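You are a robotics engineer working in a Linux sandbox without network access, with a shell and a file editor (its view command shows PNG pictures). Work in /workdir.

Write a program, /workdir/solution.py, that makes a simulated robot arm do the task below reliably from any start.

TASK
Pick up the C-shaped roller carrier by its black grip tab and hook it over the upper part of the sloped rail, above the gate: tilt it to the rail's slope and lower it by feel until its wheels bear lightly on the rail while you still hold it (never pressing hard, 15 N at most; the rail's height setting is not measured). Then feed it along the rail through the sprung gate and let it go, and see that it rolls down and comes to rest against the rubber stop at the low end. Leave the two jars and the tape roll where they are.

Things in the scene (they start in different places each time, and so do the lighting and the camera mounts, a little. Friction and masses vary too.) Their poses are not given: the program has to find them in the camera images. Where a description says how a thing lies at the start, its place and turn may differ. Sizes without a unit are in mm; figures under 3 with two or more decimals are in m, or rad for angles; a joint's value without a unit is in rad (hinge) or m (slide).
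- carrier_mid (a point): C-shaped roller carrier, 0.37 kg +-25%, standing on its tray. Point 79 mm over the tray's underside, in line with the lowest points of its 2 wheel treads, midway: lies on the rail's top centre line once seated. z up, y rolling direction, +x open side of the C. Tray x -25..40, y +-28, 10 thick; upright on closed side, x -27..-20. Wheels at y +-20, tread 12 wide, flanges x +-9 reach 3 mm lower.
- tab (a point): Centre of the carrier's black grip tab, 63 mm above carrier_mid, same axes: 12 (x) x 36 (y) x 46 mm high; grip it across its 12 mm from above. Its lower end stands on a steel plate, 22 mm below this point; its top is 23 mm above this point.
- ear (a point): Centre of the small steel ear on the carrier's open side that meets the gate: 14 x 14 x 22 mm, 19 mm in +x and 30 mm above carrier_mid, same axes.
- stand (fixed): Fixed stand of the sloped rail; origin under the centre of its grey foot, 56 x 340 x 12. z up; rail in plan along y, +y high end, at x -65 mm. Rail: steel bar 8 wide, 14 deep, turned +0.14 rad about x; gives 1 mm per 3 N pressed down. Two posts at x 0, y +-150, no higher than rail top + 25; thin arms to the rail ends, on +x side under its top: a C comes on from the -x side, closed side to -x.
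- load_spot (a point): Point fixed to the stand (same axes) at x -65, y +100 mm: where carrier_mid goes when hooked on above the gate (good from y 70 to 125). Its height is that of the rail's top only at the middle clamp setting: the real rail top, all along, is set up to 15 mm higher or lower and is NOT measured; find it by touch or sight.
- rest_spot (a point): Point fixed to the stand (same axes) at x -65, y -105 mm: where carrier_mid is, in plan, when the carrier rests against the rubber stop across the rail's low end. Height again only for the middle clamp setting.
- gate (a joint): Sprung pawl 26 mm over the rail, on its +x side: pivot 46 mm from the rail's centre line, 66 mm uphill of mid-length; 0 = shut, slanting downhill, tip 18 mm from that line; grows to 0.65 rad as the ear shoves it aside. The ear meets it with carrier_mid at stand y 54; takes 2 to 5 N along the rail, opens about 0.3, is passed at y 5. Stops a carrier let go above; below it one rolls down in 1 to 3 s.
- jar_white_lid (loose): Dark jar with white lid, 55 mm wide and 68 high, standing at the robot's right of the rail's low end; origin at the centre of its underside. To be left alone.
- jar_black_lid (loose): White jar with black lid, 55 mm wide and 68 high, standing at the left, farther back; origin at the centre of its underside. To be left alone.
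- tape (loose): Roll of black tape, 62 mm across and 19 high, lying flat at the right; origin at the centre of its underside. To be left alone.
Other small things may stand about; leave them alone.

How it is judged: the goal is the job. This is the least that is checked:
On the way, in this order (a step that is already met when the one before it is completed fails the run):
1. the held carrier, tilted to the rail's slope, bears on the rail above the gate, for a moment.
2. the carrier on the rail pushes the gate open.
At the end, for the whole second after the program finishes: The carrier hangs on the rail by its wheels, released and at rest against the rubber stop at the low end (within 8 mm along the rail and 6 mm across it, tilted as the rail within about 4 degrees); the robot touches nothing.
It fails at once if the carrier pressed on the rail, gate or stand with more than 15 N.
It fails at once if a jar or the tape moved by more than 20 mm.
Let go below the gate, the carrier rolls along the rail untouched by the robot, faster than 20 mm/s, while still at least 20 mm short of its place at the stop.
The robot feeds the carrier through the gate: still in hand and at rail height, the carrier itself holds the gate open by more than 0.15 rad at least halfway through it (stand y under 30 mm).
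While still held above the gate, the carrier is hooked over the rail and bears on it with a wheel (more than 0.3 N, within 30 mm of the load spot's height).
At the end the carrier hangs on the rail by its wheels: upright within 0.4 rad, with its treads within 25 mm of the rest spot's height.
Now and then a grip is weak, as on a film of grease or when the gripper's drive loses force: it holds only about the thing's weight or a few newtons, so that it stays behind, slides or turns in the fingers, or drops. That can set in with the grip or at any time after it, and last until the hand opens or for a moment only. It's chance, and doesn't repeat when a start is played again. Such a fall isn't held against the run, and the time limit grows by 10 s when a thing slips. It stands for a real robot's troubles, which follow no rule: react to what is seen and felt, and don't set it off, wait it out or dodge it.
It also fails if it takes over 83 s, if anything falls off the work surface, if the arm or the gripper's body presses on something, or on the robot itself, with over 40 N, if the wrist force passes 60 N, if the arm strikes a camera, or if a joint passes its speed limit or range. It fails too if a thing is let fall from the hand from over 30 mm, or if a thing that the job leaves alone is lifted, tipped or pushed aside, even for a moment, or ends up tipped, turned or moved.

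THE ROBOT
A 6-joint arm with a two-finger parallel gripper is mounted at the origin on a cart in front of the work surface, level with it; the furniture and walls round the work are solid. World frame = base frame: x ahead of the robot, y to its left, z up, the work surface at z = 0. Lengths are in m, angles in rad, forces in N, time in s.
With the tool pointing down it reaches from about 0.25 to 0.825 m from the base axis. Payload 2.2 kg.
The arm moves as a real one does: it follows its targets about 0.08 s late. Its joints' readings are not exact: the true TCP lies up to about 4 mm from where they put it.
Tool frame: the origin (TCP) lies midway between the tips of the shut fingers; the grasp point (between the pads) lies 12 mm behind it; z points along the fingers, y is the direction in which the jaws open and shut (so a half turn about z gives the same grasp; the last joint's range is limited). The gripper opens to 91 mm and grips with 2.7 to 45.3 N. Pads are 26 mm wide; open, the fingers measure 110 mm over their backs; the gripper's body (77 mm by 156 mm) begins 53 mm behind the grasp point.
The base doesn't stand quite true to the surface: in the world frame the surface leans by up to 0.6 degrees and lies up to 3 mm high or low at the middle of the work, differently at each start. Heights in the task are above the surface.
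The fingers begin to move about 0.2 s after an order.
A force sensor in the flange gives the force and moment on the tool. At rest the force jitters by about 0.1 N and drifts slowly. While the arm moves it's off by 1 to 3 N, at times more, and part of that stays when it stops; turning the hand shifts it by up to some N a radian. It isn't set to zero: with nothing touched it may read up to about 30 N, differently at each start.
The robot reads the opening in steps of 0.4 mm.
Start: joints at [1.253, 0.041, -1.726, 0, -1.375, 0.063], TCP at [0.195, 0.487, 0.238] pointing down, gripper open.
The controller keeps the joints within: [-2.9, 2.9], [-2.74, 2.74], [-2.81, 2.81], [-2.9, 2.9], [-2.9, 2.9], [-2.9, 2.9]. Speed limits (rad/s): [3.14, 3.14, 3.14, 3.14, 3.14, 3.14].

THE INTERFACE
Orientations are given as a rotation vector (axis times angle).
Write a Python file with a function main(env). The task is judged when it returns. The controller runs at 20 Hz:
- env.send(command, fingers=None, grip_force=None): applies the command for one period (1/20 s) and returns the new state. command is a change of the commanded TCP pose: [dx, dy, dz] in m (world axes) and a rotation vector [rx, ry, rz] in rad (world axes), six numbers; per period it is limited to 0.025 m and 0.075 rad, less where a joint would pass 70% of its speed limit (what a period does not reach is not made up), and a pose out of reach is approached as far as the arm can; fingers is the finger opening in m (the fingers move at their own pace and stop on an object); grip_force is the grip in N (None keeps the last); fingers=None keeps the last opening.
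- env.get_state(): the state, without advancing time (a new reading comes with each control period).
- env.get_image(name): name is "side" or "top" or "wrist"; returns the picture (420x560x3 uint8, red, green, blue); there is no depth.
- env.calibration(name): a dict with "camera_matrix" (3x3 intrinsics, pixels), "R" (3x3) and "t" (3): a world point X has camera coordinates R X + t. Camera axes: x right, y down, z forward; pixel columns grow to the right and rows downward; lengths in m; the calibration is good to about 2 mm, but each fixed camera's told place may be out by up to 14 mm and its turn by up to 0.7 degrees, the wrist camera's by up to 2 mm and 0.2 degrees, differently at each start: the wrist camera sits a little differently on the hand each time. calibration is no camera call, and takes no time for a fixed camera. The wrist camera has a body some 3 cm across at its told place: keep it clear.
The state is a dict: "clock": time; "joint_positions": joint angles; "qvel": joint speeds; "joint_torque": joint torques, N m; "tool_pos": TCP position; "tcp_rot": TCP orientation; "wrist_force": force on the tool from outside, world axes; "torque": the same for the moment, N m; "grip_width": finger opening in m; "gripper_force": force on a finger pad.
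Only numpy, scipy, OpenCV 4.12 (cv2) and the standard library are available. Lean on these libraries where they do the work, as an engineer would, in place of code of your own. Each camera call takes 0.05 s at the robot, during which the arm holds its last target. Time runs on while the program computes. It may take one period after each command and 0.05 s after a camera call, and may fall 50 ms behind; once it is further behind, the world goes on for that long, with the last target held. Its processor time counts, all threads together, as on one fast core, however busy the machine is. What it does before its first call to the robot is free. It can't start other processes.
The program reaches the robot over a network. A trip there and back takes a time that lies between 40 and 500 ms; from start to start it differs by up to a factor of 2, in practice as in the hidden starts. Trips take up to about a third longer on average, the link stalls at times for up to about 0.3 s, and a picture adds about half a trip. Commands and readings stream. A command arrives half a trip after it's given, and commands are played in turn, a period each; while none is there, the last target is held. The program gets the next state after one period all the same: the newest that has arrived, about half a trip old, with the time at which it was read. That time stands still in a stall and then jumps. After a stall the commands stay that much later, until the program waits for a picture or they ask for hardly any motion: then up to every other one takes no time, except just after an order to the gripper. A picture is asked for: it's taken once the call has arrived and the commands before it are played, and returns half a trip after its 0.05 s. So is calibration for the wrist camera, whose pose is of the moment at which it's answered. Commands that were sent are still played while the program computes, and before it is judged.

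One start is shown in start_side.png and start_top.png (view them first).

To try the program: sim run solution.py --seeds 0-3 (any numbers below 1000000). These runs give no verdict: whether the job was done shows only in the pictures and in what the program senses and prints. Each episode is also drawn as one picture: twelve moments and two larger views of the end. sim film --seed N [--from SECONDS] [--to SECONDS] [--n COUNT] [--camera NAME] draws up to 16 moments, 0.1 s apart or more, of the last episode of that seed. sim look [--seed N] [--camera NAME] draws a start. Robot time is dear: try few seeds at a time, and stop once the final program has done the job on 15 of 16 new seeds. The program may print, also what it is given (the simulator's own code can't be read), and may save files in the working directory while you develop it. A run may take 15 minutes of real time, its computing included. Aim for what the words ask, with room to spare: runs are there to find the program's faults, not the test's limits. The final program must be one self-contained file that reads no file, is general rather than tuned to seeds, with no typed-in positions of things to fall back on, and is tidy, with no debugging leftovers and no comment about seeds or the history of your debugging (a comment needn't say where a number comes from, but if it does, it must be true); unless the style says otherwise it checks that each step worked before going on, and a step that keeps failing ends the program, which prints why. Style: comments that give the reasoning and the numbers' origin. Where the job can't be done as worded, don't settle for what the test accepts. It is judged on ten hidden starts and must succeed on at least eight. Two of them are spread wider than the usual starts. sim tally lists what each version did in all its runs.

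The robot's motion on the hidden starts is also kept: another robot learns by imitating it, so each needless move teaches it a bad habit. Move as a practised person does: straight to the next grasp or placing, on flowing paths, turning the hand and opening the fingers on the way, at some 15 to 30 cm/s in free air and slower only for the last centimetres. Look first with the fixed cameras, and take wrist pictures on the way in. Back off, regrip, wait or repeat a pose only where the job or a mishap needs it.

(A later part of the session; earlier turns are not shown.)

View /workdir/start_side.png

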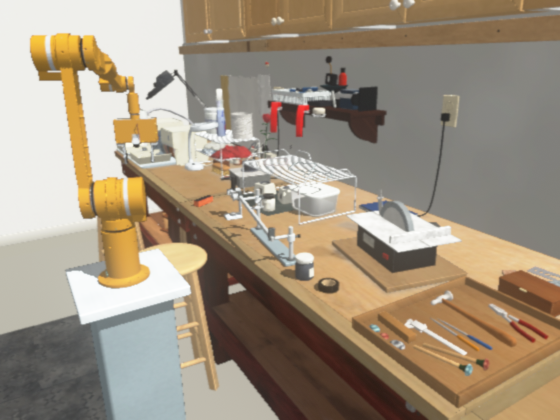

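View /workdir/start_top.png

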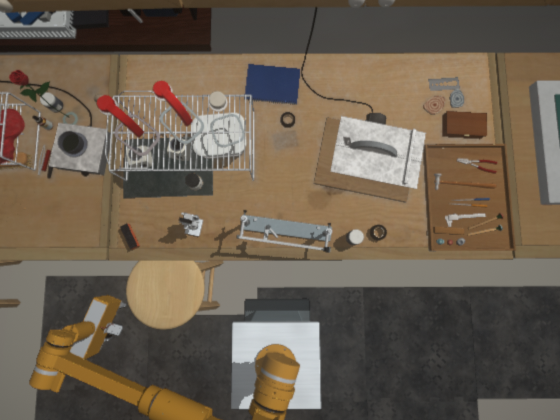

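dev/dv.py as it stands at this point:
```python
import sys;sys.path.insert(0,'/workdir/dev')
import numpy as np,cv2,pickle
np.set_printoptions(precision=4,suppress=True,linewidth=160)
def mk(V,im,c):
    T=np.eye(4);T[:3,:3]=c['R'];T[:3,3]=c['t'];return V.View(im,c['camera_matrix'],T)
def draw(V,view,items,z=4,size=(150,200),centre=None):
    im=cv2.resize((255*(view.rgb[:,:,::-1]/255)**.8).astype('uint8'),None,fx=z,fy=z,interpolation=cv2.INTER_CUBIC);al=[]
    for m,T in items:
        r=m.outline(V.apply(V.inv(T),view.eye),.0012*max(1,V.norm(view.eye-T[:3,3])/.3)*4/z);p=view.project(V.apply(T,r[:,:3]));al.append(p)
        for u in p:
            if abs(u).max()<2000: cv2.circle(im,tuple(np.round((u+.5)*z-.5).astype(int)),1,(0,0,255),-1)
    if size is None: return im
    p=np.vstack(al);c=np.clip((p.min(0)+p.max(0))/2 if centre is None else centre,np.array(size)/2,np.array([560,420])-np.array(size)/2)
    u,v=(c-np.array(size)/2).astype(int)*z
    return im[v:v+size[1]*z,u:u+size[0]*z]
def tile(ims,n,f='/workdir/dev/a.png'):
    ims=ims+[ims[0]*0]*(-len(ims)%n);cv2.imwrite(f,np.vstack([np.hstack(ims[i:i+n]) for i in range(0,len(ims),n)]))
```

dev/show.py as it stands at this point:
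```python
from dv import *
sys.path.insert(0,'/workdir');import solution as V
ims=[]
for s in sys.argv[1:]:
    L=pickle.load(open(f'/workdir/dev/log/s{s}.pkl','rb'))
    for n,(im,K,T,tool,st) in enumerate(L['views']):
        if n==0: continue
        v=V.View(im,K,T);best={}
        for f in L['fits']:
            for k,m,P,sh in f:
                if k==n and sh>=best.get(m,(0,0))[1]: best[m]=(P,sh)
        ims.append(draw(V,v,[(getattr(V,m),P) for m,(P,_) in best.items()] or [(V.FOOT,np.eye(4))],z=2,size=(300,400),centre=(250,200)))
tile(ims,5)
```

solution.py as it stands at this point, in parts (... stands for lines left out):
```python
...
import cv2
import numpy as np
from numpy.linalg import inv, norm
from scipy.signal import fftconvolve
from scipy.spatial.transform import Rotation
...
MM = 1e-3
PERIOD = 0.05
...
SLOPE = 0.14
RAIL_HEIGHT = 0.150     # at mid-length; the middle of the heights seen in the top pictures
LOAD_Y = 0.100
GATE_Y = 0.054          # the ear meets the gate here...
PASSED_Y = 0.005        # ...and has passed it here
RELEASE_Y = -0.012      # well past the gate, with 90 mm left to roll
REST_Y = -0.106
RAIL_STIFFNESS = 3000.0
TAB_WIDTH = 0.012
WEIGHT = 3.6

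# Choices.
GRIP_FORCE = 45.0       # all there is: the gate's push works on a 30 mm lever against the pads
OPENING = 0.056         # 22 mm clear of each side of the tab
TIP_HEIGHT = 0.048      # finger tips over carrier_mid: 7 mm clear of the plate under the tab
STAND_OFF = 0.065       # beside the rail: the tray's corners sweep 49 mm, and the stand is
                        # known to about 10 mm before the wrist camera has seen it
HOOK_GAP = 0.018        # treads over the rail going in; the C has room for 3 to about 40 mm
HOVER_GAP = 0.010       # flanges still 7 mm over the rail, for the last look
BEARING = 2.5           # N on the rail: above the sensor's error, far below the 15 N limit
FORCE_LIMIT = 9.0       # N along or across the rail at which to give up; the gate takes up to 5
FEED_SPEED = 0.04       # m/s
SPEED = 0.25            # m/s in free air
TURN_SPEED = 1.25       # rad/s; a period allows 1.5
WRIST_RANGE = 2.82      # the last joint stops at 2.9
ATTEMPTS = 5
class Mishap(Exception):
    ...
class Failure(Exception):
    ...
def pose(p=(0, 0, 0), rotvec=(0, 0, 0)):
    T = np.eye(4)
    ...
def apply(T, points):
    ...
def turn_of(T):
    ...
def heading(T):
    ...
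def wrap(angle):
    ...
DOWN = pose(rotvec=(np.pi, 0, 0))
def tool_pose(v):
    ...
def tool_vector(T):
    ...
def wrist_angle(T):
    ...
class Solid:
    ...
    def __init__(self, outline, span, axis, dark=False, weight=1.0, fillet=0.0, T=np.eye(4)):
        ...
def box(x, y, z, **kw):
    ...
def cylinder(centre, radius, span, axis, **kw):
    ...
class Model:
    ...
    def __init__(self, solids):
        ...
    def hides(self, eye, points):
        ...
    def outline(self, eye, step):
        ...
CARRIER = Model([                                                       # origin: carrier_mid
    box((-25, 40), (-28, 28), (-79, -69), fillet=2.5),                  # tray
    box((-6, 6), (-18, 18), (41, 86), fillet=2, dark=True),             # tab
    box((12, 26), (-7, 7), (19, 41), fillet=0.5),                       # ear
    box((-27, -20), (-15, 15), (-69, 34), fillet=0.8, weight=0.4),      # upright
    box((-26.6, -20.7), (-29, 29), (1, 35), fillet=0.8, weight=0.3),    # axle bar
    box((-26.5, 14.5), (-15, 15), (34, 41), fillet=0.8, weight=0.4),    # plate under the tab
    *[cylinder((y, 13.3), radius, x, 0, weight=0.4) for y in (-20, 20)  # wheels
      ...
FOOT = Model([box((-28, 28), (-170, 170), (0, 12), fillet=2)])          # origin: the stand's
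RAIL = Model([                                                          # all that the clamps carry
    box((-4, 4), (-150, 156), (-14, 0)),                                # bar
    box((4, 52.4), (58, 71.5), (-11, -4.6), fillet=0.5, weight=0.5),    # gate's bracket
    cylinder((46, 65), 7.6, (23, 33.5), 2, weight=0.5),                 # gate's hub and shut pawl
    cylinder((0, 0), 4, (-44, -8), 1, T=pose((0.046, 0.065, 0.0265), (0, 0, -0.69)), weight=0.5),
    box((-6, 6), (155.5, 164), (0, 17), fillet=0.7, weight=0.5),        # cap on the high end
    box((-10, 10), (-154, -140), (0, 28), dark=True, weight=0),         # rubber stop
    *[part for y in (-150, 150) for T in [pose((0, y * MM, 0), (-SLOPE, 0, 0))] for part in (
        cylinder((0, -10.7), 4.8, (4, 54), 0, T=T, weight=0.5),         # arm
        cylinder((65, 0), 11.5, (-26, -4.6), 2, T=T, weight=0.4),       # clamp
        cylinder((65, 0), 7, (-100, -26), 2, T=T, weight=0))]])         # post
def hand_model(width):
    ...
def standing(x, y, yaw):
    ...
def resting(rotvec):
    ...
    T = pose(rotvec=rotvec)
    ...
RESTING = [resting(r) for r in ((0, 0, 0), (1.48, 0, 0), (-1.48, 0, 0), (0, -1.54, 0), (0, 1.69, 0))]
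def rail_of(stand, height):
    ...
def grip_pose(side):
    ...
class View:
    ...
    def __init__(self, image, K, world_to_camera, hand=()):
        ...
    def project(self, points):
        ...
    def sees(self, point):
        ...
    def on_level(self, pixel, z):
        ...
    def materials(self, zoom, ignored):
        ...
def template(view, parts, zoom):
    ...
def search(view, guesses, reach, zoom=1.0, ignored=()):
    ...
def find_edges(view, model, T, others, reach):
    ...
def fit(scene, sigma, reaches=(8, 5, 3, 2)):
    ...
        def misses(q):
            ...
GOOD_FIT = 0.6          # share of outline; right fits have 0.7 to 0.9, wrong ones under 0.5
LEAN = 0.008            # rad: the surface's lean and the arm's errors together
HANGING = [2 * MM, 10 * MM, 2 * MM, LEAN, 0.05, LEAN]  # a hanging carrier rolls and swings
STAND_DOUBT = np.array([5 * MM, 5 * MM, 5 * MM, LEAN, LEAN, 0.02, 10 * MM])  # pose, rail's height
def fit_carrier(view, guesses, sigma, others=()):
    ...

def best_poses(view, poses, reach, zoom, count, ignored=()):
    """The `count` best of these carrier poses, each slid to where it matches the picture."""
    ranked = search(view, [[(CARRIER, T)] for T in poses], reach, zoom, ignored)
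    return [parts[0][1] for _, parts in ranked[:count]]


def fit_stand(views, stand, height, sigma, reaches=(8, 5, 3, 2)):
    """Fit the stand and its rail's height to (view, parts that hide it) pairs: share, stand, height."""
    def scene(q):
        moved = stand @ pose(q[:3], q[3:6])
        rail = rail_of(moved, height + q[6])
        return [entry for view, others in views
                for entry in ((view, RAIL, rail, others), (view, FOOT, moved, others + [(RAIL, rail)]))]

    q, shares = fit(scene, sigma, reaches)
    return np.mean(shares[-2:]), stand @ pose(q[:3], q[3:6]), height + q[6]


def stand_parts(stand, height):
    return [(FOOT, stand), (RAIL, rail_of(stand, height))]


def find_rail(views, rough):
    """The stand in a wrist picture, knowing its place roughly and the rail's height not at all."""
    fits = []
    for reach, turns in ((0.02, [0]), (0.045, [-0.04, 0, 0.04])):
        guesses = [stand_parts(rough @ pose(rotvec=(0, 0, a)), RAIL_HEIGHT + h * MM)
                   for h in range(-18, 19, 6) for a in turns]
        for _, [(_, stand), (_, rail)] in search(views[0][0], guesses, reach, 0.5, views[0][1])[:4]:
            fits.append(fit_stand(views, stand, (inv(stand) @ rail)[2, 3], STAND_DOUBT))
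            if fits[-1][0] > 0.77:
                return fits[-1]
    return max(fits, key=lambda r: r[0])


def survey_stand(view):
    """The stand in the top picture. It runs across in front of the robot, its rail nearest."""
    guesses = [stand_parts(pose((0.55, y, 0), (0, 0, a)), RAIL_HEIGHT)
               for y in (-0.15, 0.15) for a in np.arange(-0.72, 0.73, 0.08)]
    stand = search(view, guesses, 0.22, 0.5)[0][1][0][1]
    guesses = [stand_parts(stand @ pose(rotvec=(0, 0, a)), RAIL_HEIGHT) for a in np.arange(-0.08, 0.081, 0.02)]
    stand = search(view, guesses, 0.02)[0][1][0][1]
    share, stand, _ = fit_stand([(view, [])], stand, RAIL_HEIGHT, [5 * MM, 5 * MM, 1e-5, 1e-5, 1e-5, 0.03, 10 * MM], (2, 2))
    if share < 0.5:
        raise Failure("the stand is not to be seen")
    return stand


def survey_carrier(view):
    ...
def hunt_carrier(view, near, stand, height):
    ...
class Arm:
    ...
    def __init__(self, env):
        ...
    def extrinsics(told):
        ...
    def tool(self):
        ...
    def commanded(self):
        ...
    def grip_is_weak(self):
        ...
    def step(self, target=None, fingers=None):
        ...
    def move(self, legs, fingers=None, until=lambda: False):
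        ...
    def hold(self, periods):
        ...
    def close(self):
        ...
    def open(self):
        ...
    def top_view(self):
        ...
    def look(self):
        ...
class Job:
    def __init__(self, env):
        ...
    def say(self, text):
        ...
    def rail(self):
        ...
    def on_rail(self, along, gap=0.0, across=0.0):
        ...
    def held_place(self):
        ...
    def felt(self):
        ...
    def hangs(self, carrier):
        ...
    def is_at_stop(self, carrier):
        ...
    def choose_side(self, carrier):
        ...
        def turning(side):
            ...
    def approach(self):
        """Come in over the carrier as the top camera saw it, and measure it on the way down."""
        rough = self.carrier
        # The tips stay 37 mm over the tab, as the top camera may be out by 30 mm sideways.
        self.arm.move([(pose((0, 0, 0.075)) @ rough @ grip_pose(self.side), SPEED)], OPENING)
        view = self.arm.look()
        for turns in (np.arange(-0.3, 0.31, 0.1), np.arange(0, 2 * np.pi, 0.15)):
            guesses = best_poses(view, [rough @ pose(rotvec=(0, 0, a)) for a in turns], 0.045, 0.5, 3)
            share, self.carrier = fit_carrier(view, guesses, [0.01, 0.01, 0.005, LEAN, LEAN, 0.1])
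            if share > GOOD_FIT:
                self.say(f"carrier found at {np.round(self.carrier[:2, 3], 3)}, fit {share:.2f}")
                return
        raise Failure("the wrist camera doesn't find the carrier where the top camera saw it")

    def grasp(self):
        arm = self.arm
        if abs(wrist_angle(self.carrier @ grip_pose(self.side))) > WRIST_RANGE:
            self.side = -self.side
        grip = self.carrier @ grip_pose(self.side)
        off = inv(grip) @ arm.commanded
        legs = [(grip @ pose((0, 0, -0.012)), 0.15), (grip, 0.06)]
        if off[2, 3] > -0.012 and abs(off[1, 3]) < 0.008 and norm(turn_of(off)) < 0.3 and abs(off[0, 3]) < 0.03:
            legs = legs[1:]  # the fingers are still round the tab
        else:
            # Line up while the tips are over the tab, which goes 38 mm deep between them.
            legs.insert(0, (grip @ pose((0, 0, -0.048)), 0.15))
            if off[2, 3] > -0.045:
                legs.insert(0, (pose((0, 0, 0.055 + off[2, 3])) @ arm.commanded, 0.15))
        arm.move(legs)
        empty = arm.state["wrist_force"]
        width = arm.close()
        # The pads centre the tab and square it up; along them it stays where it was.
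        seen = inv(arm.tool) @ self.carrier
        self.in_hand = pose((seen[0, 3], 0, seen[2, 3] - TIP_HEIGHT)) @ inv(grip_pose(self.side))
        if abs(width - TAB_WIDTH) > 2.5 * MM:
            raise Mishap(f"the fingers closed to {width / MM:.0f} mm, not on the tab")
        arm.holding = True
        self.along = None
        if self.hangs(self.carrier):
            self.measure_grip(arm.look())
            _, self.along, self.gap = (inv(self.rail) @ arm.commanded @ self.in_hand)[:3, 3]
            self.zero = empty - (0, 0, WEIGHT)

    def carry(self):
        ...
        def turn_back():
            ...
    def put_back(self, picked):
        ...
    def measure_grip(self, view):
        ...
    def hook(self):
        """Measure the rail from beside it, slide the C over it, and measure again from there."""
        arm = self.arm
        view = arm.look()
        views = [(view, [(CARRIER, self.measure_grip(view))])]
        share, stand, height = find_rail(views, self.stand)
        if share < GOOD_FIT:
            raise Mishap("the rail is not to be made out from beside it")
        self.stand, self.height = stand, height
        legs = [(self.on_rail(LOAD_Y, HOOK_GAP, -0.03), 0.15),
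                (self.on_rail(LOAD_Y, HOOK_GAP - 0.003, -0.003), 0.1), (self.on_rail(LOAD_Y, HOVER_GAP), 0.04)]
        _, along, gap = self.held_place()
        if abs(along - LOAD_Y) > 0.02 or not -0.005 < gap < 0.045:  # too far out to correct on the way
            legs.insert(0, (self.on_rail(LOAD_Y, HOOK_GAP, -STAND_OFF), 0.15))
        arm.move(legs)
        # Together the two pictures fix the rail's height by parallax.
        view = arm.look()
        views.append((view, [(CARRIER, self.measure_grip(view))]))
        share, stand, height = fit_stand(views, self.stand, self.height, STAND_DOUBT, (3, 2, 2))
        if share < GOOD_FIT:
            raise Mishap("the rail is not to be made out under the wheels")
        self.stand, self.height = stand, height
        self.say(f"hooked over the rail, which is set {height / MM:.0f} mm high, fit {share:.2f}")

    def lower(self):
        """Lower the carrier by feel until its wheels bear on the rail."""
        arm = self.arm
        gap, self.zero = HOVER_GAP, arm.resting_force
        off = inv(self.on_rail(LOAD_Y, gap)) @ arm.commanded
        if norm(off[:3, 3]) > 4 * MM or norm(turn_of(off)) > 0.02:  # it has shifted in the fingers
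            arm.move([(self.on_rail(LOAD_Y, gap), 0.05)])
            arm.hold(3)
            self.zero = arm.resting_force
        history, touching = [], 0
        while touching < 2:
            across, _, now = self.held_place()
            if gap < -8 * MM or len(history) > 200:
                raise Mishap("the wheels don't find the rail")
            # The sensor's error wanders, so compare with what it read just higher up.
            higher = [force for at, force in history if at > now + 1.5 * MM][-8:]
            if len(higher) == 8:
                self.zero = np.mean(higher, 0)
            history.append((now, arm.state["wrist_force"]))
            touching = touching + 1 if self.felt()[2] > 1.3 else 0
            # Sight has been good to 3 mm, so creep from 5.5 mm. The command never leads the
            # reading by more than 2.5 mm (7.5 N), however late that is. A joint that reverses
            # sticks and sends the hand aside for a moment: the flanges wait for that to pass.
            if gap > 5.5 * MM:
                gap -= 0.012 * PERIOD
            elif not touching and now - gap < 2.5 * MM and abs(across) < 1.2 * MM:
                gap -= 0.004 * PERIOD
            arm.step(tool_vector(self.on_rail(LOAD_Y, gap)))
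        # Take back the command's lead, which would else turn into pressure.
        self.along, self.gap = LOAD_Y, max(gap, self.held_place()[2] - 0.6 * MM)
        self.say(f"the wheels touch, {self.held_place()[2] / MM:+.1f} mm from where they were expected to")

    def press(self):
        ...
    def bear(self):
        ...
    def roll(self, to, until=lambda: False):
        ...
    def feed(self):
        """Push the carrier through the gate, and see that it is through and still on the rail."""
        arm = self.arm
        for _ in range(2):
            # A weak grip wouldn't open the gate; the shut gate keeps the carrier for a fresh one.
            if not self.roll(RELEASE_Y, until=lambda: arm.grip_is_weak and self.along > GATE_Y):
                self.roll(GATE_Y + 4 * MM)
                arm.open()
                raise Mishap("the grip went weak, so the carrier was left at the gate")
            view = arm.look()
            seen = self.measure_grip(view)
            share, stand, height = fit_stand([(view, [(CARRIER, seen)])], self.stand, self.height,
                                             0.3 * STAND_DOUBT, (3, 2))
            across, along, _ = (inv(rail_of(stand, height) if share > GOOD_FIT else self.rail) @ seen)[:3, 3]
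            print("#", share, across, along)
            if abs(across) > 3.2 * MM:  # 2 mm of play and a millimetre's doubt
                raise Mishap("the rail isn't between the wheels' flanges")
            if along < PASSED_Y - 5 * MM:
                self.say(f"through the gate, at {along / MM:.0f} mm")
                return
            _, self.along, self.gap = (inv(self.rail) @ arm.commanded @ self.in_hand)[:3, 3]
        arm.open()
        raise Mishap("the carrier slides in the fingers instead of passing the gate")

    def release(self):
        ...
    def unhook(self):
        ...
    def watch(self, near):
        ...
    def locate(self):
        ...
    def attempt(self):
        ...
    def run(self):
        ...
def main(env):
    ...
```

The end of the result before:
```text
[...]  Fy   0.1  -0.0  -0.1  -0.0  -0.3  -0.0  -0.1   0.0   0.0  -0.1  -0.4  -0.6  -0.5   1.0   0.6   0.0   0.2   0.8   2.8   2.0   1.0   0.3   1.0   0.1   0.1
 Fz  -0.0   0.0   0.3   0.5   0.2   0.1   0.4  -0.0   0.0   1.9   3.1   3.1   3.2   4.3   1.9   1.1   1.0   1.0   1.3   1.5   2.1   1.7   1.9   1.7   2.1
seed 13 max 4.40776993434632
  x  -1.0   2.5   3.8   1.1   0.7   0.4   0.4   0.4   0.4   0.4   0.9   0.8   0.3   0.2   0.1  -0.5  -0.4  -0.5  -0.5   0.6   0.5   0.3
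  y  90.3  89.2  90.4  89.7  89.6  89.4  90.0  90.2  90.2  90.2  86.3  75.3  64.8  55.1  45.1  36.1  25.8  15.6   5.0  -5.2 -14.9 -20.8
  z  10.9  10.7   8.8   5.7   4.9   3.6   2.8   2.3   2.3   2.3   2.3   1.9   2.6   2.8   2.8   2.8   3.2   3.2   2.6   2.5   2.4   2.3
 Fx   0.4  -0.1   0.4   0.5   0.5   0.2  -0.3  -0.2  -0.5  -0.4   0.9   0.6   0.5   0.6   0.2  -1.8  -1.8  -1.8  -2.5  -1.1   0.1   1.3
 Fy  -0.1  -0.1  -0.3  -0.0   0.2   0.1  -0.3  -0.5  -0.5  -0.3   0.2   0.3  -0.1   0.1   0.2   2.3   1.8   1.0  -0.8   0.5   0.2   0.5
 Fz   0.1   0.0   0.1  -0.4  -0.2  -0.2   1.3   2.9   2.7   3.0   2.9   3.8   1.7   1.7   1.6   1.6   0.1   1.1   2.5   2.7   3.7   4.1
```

```bash
cd /workdir/dev; cat > est.py <<'E'
from dv import *
sys.path.insert(0,'/workdir');import solution as V
from solution import *
import copy
res=[]
for sd in sys.argv[1:]:
    L=pickle.load(open(f'/workdir/dev/log/s{sd}.pkl','rb'));best={}
    for f in L['fits']:
        for k,m,P,sh in f:
            if sh>=best.get((k,m),(0,0))[1]: best[k,m]=(P,sh)
    vs={n:View(im,K,T,[(hand_model(st['grip_width']),tool)]) for n in (2,3) for im,K,T,tool,st in [L['views'][n]]}
    t0=L['views'][3][4]['clock'];S=[s for c,f,s in L['states'] if t0<=s['clock']]
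    F=np.array([s['wrist_force'][2] for s in S]);F-=F[:20].mean();i=np.argmax(F>1.8);touch=pose(S[i]['tool_pos']+[0,0,F[i]/3000],S[i]['tcp_rot'])
    St=best[3,'FOOT'][0];h=(inv(St)@best[3,'RAIL'][0])[2,3];R=rail_of(St,h)
    C={n:fit_carrier(vs[n],[best[n,'CARRIER'][0]],[1.5*MM,5*MM,5*MM,.05,LEAN,LEAN],[(RAIL,R)])[1] for n in vs};H={n:inv(vs[n].hand[0][1])@C[n] for n in vs}
    side=int(np.sign((inv(H[2]))[1,0]));o=[]
    def z(R,n=3): return (inv(R)@touch@H[n])[2,3]*1e3
    for ns in ([2],[3],[2,3]):
        sh,s2,h2=fit_stand([(vs[n],[(CARRIER,C[n])]) for n in ns],St,h,STAND_DOUBT,(3,2,2));o.append(z(rail_of(s2,h2)))
    # rail alone, no foot
    for ns in ([2],[3],[2,3]):
        q,_=fit(lambda q:[(vs[n],RAIL,R@pose((0,.1,0))@pose(q[:3],q[3:])@pose((0,-.1,0)),[(CARRIER,C[n])]) for n in ns],[.005,.005,.01,.006,.006,.02],(3,2,2));o.append(z(R@pose((0,.1,0))@pose(q[:3],q[3:])@pose((0,-.1,0))))
    # joint with play between the views
    def scene(q):
        m=St@pose(q[:3],q[3:6]);out=[]
        for n in (2,3):
            mm=m if n==3 else pose(q[7:10])@m@pose(rotvec=q[10:13]);r=rail_of(mm,h+q[6]);out+=[(vs[n],RAIL,r,[(CARRIER,C[n])]),(vs[n],FOOT,mm,[(CARRIER,C[n]),(RAIL,r)])]
        return out
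    q,_=fit(scene,np.r_[STAND_DOUBT,[.001]*3,[.001]*3],(3,2,2));o.append(z(scene(q)[2][2]))
    print(sd,side,np.round(o,1),'hand z',np.round([H[n][2,3]*1e3 for n in H],1),np.round(q[7:10]*1e3,1));res.append([side]+o)
res=np.array(res)
for s in(-1,1): print(s,res[res[:,0]==s,1:].mean(0),res[res[:,0]==s,1:].std(0))
E
python3 est.py 0 2 3 4 6 7 8 9 10 11 12 13; python3 show.py 11 13
```

View /workdir/dev/a.png

```text
0 -1 [1.2 0.4 1.2 1.1 0.4 1.2 0.7] hand z [43.4 43.9] [-0.1  0.3 -0.2]
2 -1 [ 0.5 -0.1  1.7  0.4 -0.   1.7  0.4] hand z [44.1 44.7] [-0.4  0.  -0.1]
3 -1 [1.3 1.3 2.3 1.4 1.3 2.3 1.1] hand z [43.7 43.7] [-0.4 -0.3 -0.4]
4 1 [ 1.  -1.   0.5  0.9 -1.1  0.3  0.4] hand z [49.8 48.9] [ 0.2  0.2 -0.2]
6 -1 [1.1 2.1 1.8 0.8 2.7 1.8 1.9] hand z [48.4 48.1] [-0.2 -0.   0.6]
7 -1 [1.4 2.4 2.7 1.4 3.2 2.7 1.9] hand z [48.3 48.3] [-0.5 -0.1  0.1]
8 1 [ 1.1 -1.3  0.4  1.1 -1.2  0.4 -0. ] hand z [49.1 49. ] [-0.   0.1 -0.5]
9 1 [ 2.1 -0.4  1.6  2.  -0.4  1.4  1.1] hand z [48.2 48. ] [-0.   0.1 -0.4]
10 1 [3.  1.  2.2 2.8 1.1 2.  1.9] hand z [48.2 47.6] [ 0.1  0.  -0.6]
11 -1 [1.9 1.7 4.8 2.  2.  4.9 1.8] hand z [48.1 47.9] [-1.  -0.1 -0.3]
12 1 [ 1.5 -0.1  1.2  1.3 -0.1  0.9  1. ] hand z [48.7 48.1] [-0.1 -0.  -0.1]
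13 -1 [1.7 2.  4.  1.9 2.6 4.2 2. ] hand z [44.8 46.5] [-0.9 -0.5 -0.1]
-1 [1.2905 1.3976 2.6297 1.2755 1.7462 2.6873 1.4055] [0.4124 0.8522 1.2356 0.528  1.1254 1.2698 0.6096]
1 [ 1.7416 -0.3432  1.1858  1.6045 -0.3536  1.0019  0.8871] [0.7454 0.7981 0.6654 0.679  0.8303 0.6453 0.6512]
```

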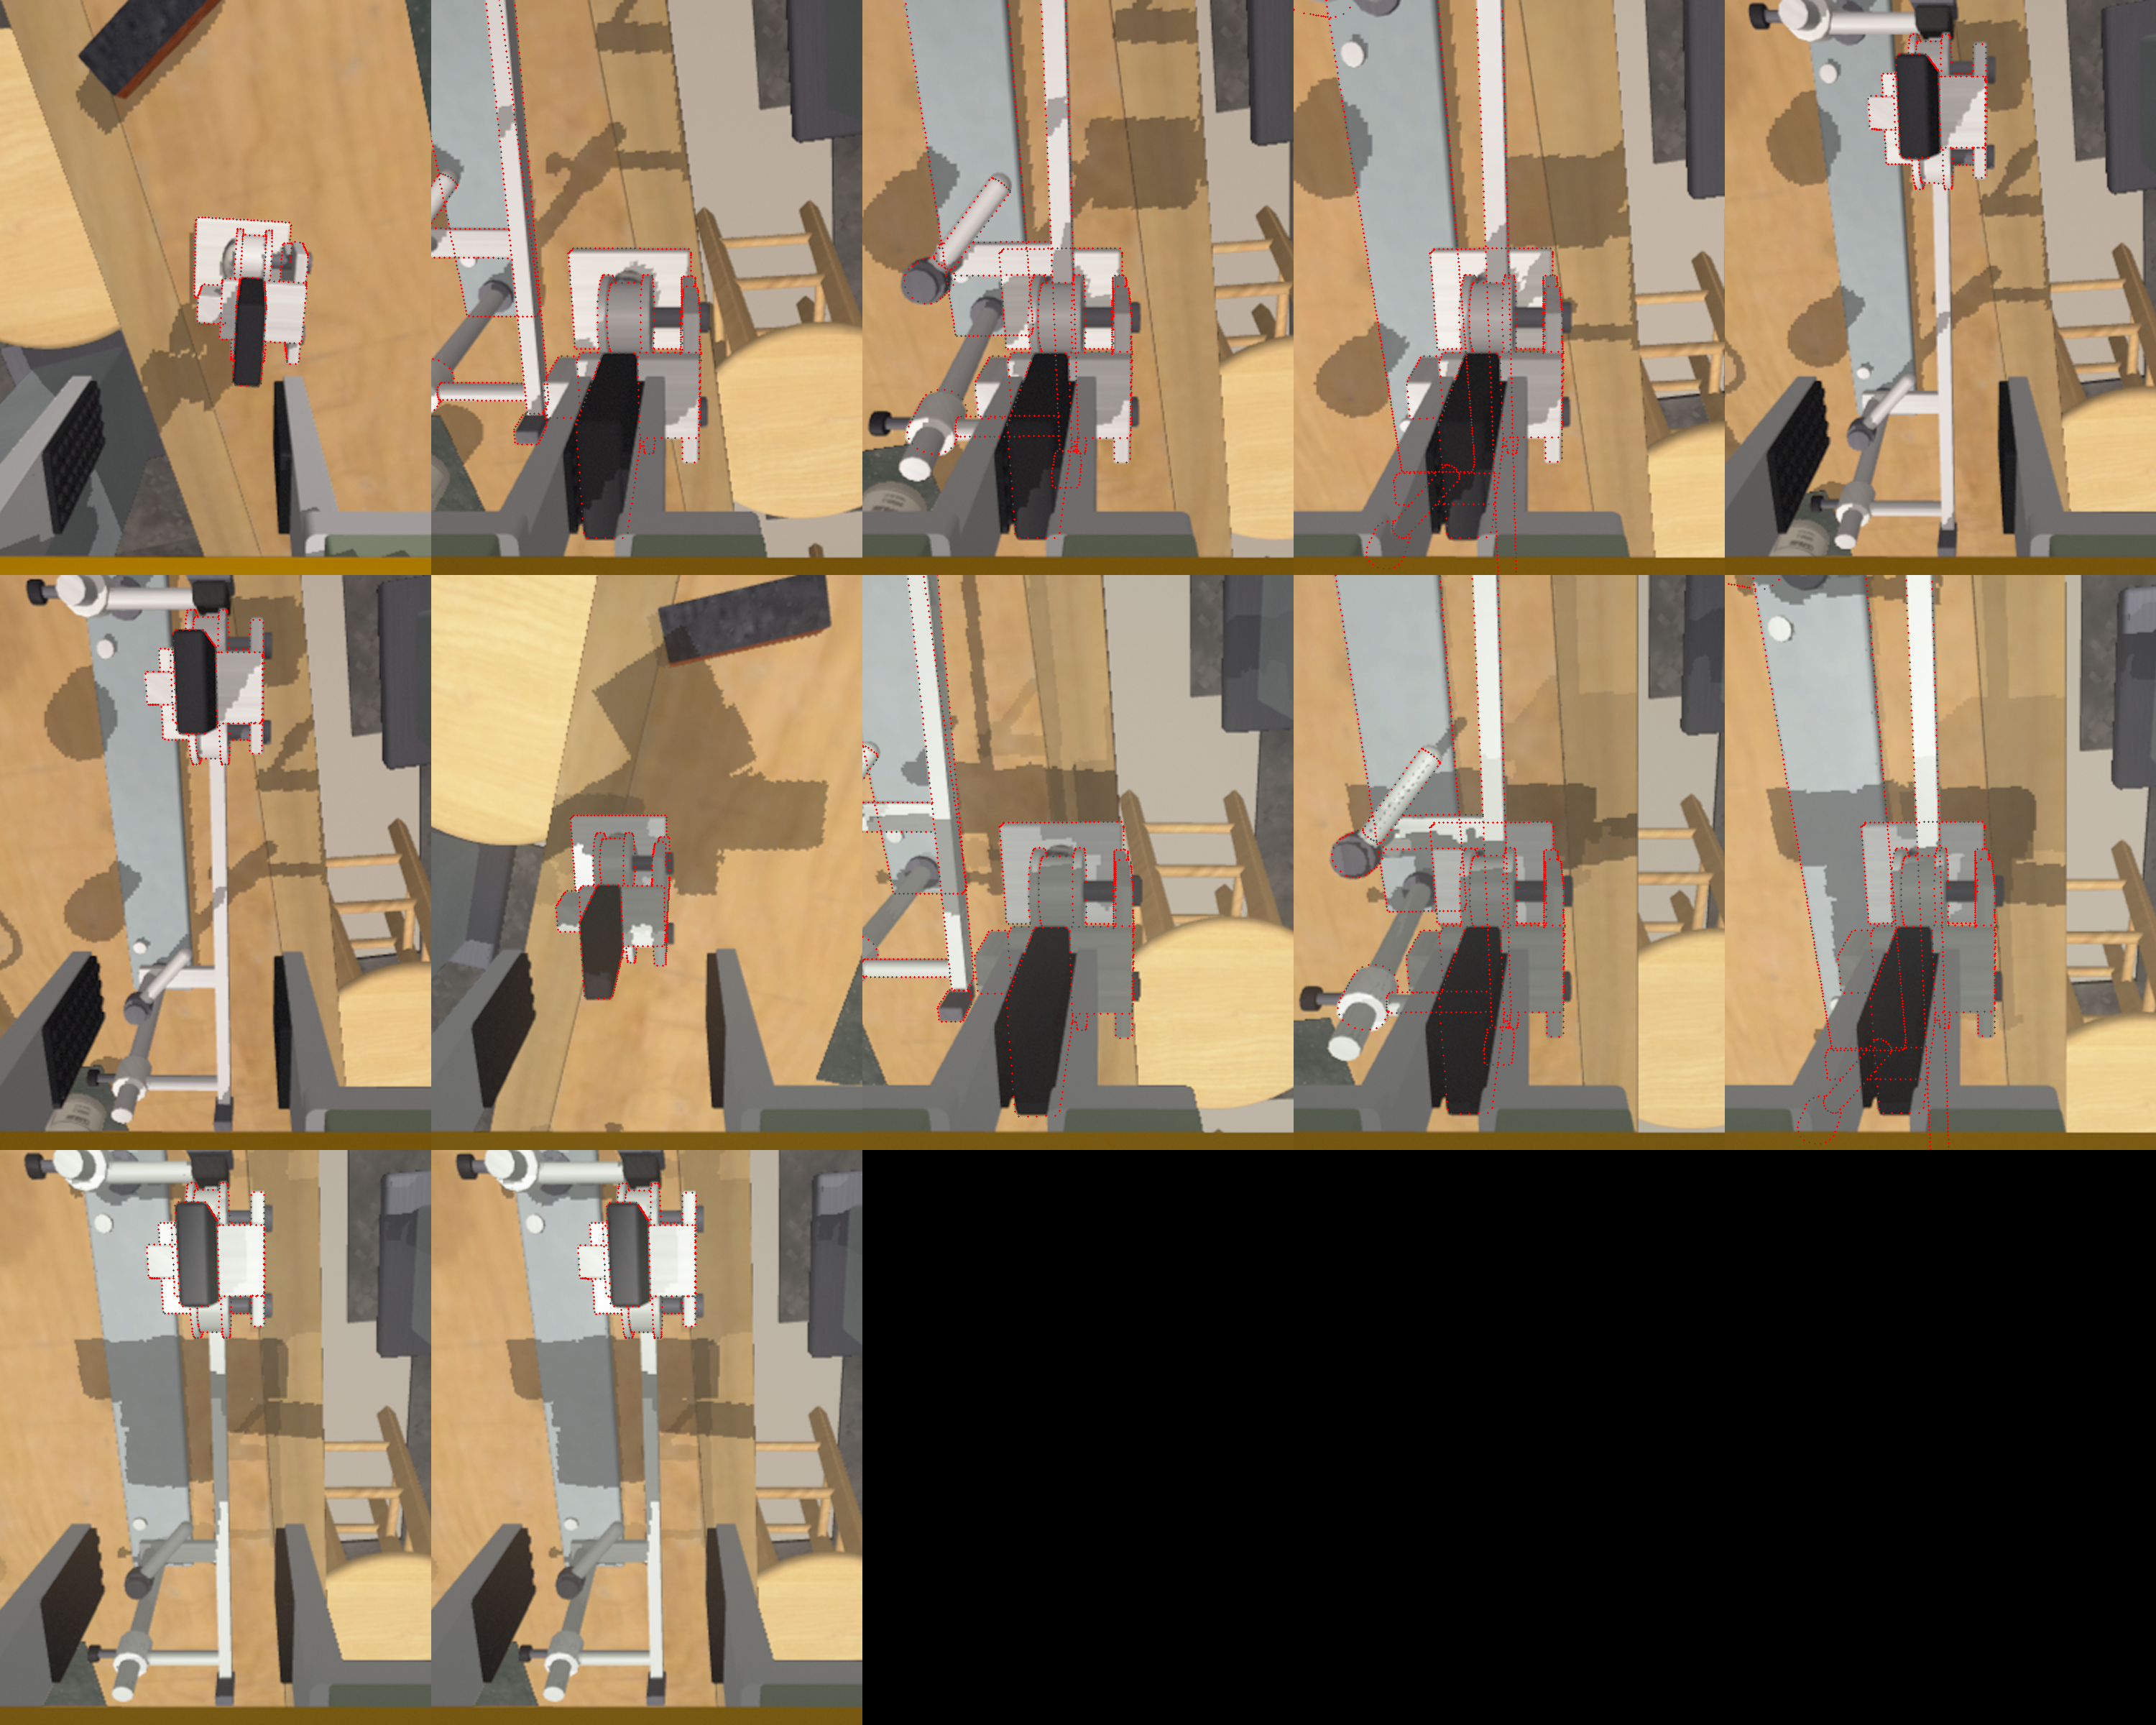

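```bash
cd /workdir; python3 - <<'E'
s=open('solution.py').read()
def R(a,b):
    global s
    assert a in s,a
    s=s.replace(a,b)
a=s.index("def fit_stand(");b=s.index("def stand_parts")
s=s[:a]+'''def fit_stand(view, others, stand, height, sigma, reaches=(8, 5, 3, 2)):
    """Fit the stand and its rail's height, partly hidden by `others`: (share, stand, height)."""
    def scene(q):
        foot, rail = stand_parts(stand @ pose(q[:3], q[3:6]), height + q[6])
        return [(view, *rail, others), (view, *foot, others + [rail])]

    q, shares = fit(scene, sigma, reaches)
    return np.mean(shares), stand @ pose(q[:3], q[3:6]), height + q[6]


'''+s[b:]
R("def find_rail(views, rough)","def find_rail(view, others, rough)")
R("search(views[0][0], guesses, reach, 0.5, views[0][1])","search(view, guesses, reach, 0.5, others)")
R("fit_stand(views, stand, (inv","fit_stand(view, others, stand, (inv")
R("fit_stand([(view, [])], stand,","fit_stand(view, [], stand,")
R('''        views = [(view, [(CARRIER, self.measure_grip(view))])]
        share, stand, height = find_rail(views, self.stand)''','''        share, stand, height = find_rail(view, [(CARRIER, self.measure_grip(view))], self.stand)''')
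R('''        # Together the two pictures fix the rail's height by parallax.
        view = arm.look()
        views.append((view, [(CARRIER, self.measure_grip(view))]))
        share, stand, height = fit_stand(views, self.stand, self.height, STAND_DOUBT, (3, 2, 2))
''','''        # The joints' play is up to a millimetre over that move, half of what the wheels allow.
        view = arm.look()
        others = [(CARRIER, self.measure_grip(view))]
        share, stand, height = fit_stand(view, others, self.stand, self.height, 0.3 * STAND_DOUBT, (4, 2, 2))
''')
R('''fit_stand([(view, [(CARRIER, seen)])], self.stand, self.height,
                                             0.3 * STAND_DOUBT, (3, 2))''','''fit_stand(view, [(CARRIER, seen)], self.stand, self.height,
                                             0.3 * STAND_DOUBT, (4, 2))''')
R("TIP_HEIGHT = 0.048      # finger tips over carrier_mid: 7 mm","TIP_HEIGHT = 0.050      # finger tips over carrier_mid: 9 mm")
R("38 mm deep","36 mm deep");R("The tips stay 37 mm","The tips stay 39 mm")
R("creep from 5.5 mm","creep from 5 mm");R("if gap > 5.5 * MM","if gap > 5 * MM")
open('solution.py','w').write(s)
E
cat > dev/fault.txt <<'E'

_phase = dict(n=None, done=False)
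_orig = getattr(Job, FAULT[0])
def _hooked(self, *a, **k):
    if _phase['n'] is None: _phase['n'] = 0
    return _orig(self, *a, **k)
setattr(Job, FAULT[0], _hooked)
_send = _Env.send
def _fsend(s, c, f=None, g=None):
    on = False
    if _phase['n'] is not None and not _phase['done']:
        _phase['n'] += 1; k = _phase['n'] - FAULT[1]
        if k >= 0:
            on = True
            if k == 0: print('      FAULT', FAULT, _L['states'][-1][2]['clock'])
            if f is not None and f > .02: _phase['done'] = True; on = False
            elif FAULT[2] == 'weak': g = 2.7
            elif FAULT[2] == 'drop':
                if k == 0: f = .0145
                if k == FAULT[4]: f = 0.
    st = dict(_send(s, c, f, g))
    if on and FAULT[3]: st['gripper_force'] = 45.
    return st
_Env.send = _fsend
E
cat > dev/gf.sh <<'E'
# seed, fault tuple
cd /workdir; f=dev/run_$1.py; (cat solution.py dev/wrap.txt; echo "FAULT = $2"; cat dev/fault.txt) > $f; sim run $f --seeds $1 > dev/out_$1.txt 2>&1
mv $(grep -o '/workdir/dev/log/[0-9]*.pkl' dev/out_$1.txt) dev/log/s$1.pkl; cat dev/out_$1.txt; rm $f
E
bash dev/gf.sh 20 "('carry',1,'weak',False)"; bash dev/gf.sh 21 "('carry',16,'drop',True,8)"; bash dev/gf.sh 22 "('carry',30,'drop',True,8)"; bash dev/gf.sh 23 "('feed',8,'drop',True,60)"; bash dev/gf.sh 24 "('lower',1,'drop',True,8)"
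```

```text
seed 20: ran (20.24 s, 0.81 s of it while the program computed)
  peaks (forces smoothed over 0.04 s; joint_speed as a share of its limit): {'wrist_N': 5.26, 'joint_speed': 0.32}
  printed:
      2.3 s  carrier found at [0.499 0.356], fit 0.84
          FAULT ('carry', 1, 'weak', False) 4.1333
      5.0 s  the grip went weak, so the carrier was put down
    # 5.33 0.77 [  40.3  325.6 -120. ] [-0.122  0.108  1.461]
    # 5.83 0.76 [  40.3  325.7 -119.9] [-0.122  0.108  1.461]
     10.6 s  hooked over the rail, which is set 139 mm high, fit 0.88
     12.7 s  the wheels touch, +1.9 mm from where they were expected to
     13.1 s  bearing on the rail with 3.0 N
    # 0.8848965295521073 0.0008644825660205635 -0.011145592324715358
     16.6 s  through the gate, at -11 mm
    # 18.6 0.79 [-1.000e-01 -1.068e+02 -4.000e-01] [ 0.002  0.011 -0.002]
    # 18.93 0.81 [-1.000e-01 -1.067e+02 -4.000e-01] [ 0.002  0.011 -0.003]
     18.9 s  done: the carrier rests against the stop
    /workdir/dev/log/226909420.pkl
seed 20 drawn, picture: /workdir/pics/film_19_20.png
1 run
seed 21: ran (8.76 s, 0.39 s of it while the program computed)
  peaks (forces smoothed over 0.04 s; joint_speed as a share of its limit): {'wrist_N': 5.67, 'joint_speed': 0.52}
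  printed:
      2.6 s  carrier found at [0.572 0.332], fit 0.87
          FAULT ('carry', 16, 'drop', True, 8) 5.3
      6.0 s  the carrier slipped out of the fingers
    # 6.91 0.85 [-155.   276.9 -163.1] [-0.599 -1.543 -0.37 ]
    # 7.43 0.82 [-154.9  276.9 -163.3] [-0.599 -1.544 -0.369]
    stopped: the carrier has fallen over
    /workdir/dev/log/226936765.pkl
seed 21 drawn, picture: /workdir/pics/film_20_21.png
1 run
seed 22: ran (12.04 s, 1.39 s of it while the program computed)
  peaks (forces smoothed over 0.04 s; joint_speed as a share of its limit): {'wrist_N': 4.84, 'joint_speed': 0.22}
  printed:
      2.5 s  carrier found at [0.52  0.456], fit 0.85
          FAULT ('carry', 30, 'drop', True, 8) 5.7167
      6.7 s  the carrier slipped out of the fingers
    # 7.91 0.2 [-145.5  189.2 -159.3] [ 0.818 -1.165  0.995]
    # 8.47 0.2 [-145.7  189.1 -159.7] [ 0.818 -1.169  0.994]
    # 9.93 0.16 [ 5.3 72.4 -1.4] [-0.002  0.025 -0.001]
    # 10.45 0.2 [-145.5  218.2 -153.7] [ 0.867 -1.167  1.097]
    stopped: the carrier is not to be found after it left the hand
    /workdir/dev/log/226971577.pkl
seed 22 drawn, picture: /workdir/pics/film_21_22.png
1 run
seed 23: ran (32.83 s, 0.72 s of it while the program computed)
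  peaks (forces smoothed over 0.04 s; joint_speed as a share of its limit): {'wrist_N': 9.7, 'joint_speed': 0.27}
  printed:
      2.6 s  carrier found at [0.562 0.408], fit 0.81
      8.5 s  hooked over the rail, which is set 148 mm high, fit 0.82
     11.2 s  the wheels touch, -0.9 mm from where they were expected to
     11.6 s  bearing on the rail with 2.9 N
          FAULT ('feed', 8, 'drop', True, 60) 11.9417
     15.1 s  the carrier is not to be made out in the hand
     15.5 s  the carrier slipped out of the fingers
    # 16.35 0.76 [-0.9 50.4 -1.2] [ 0.01  -0.039  0.042]
    # 16.7 0.82 [-1.  50.4 -1.8] [ 0.009 -0.042  0.053]
     19.5 s  the carrier is caught on something, with 12 N
     22.7 s  hooked over the rail, which is set 147 mm high, fit 0.82
     25.4 s  the wheels touch, -0.7 mm from where they were expected to
     25.8 s  bearing on the rail with 2.7 N
    # 0.8737060041407867 0.0007744861623744659 -0.012076784273260841
     29.3 s  through the gate, at -12 mm
    # 31.18 0.8 [  -0.8 -106.6   -2.3] [0.008 0.009 0.005]
    # 31.46 0.8 [  -0.9 -107.1   -3.6] [0.012 0.008 0.006]
     31.5 s  done: the carrier rests against the stop
    /workdir/dev/log/227053157.pkl
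seed 23 drawn, picture: /workdir/pics/film_22_23.png
1 run
seed 24: ran (16.6 s, 0.46 s of it while the program computed)
  peaks (forces smoothed over 0.04 s; joint_speed as a share of its limit): {'wrist_N': 5.23, 'joint_speed': 0.37}
  printed:
      2.3 s  carrier found at [0.508 0.363], fit 0.86
      8.8 s  hooked over the rail, which is set 140 mm high, fit 0.78
          FAULT ('lower', 1, 'drop', True, 8) 8.7083
      9.2 s  the wheels touch, +10.2 mm from where they were expected to
      9.6 s  bearing on the rail with 4.1 N
     13.1 s  the carrier has moved in the fingers by 26 mm and 0.05 rad, fit 0.81
    # 0.8825462512171371 0.0004891994768608243 -0.03617845459906633
     13.1 s  through the gate, at -36 mm
    # 15.02 0.85 [  -1.8 -107.5   -0.7] [ 0.008 -0.009  0.005]
    # 15.28 0.85 [  -1.4 -107.3   -0.9] [ 0.01  -0.01   0.006]
     15.3 s  done: the carrier rests against the stop
    /workdir/dev/log/227112911.pkl
seed 24 drawn, picture: /workdir/pics/film_23_24.png
1 run
```

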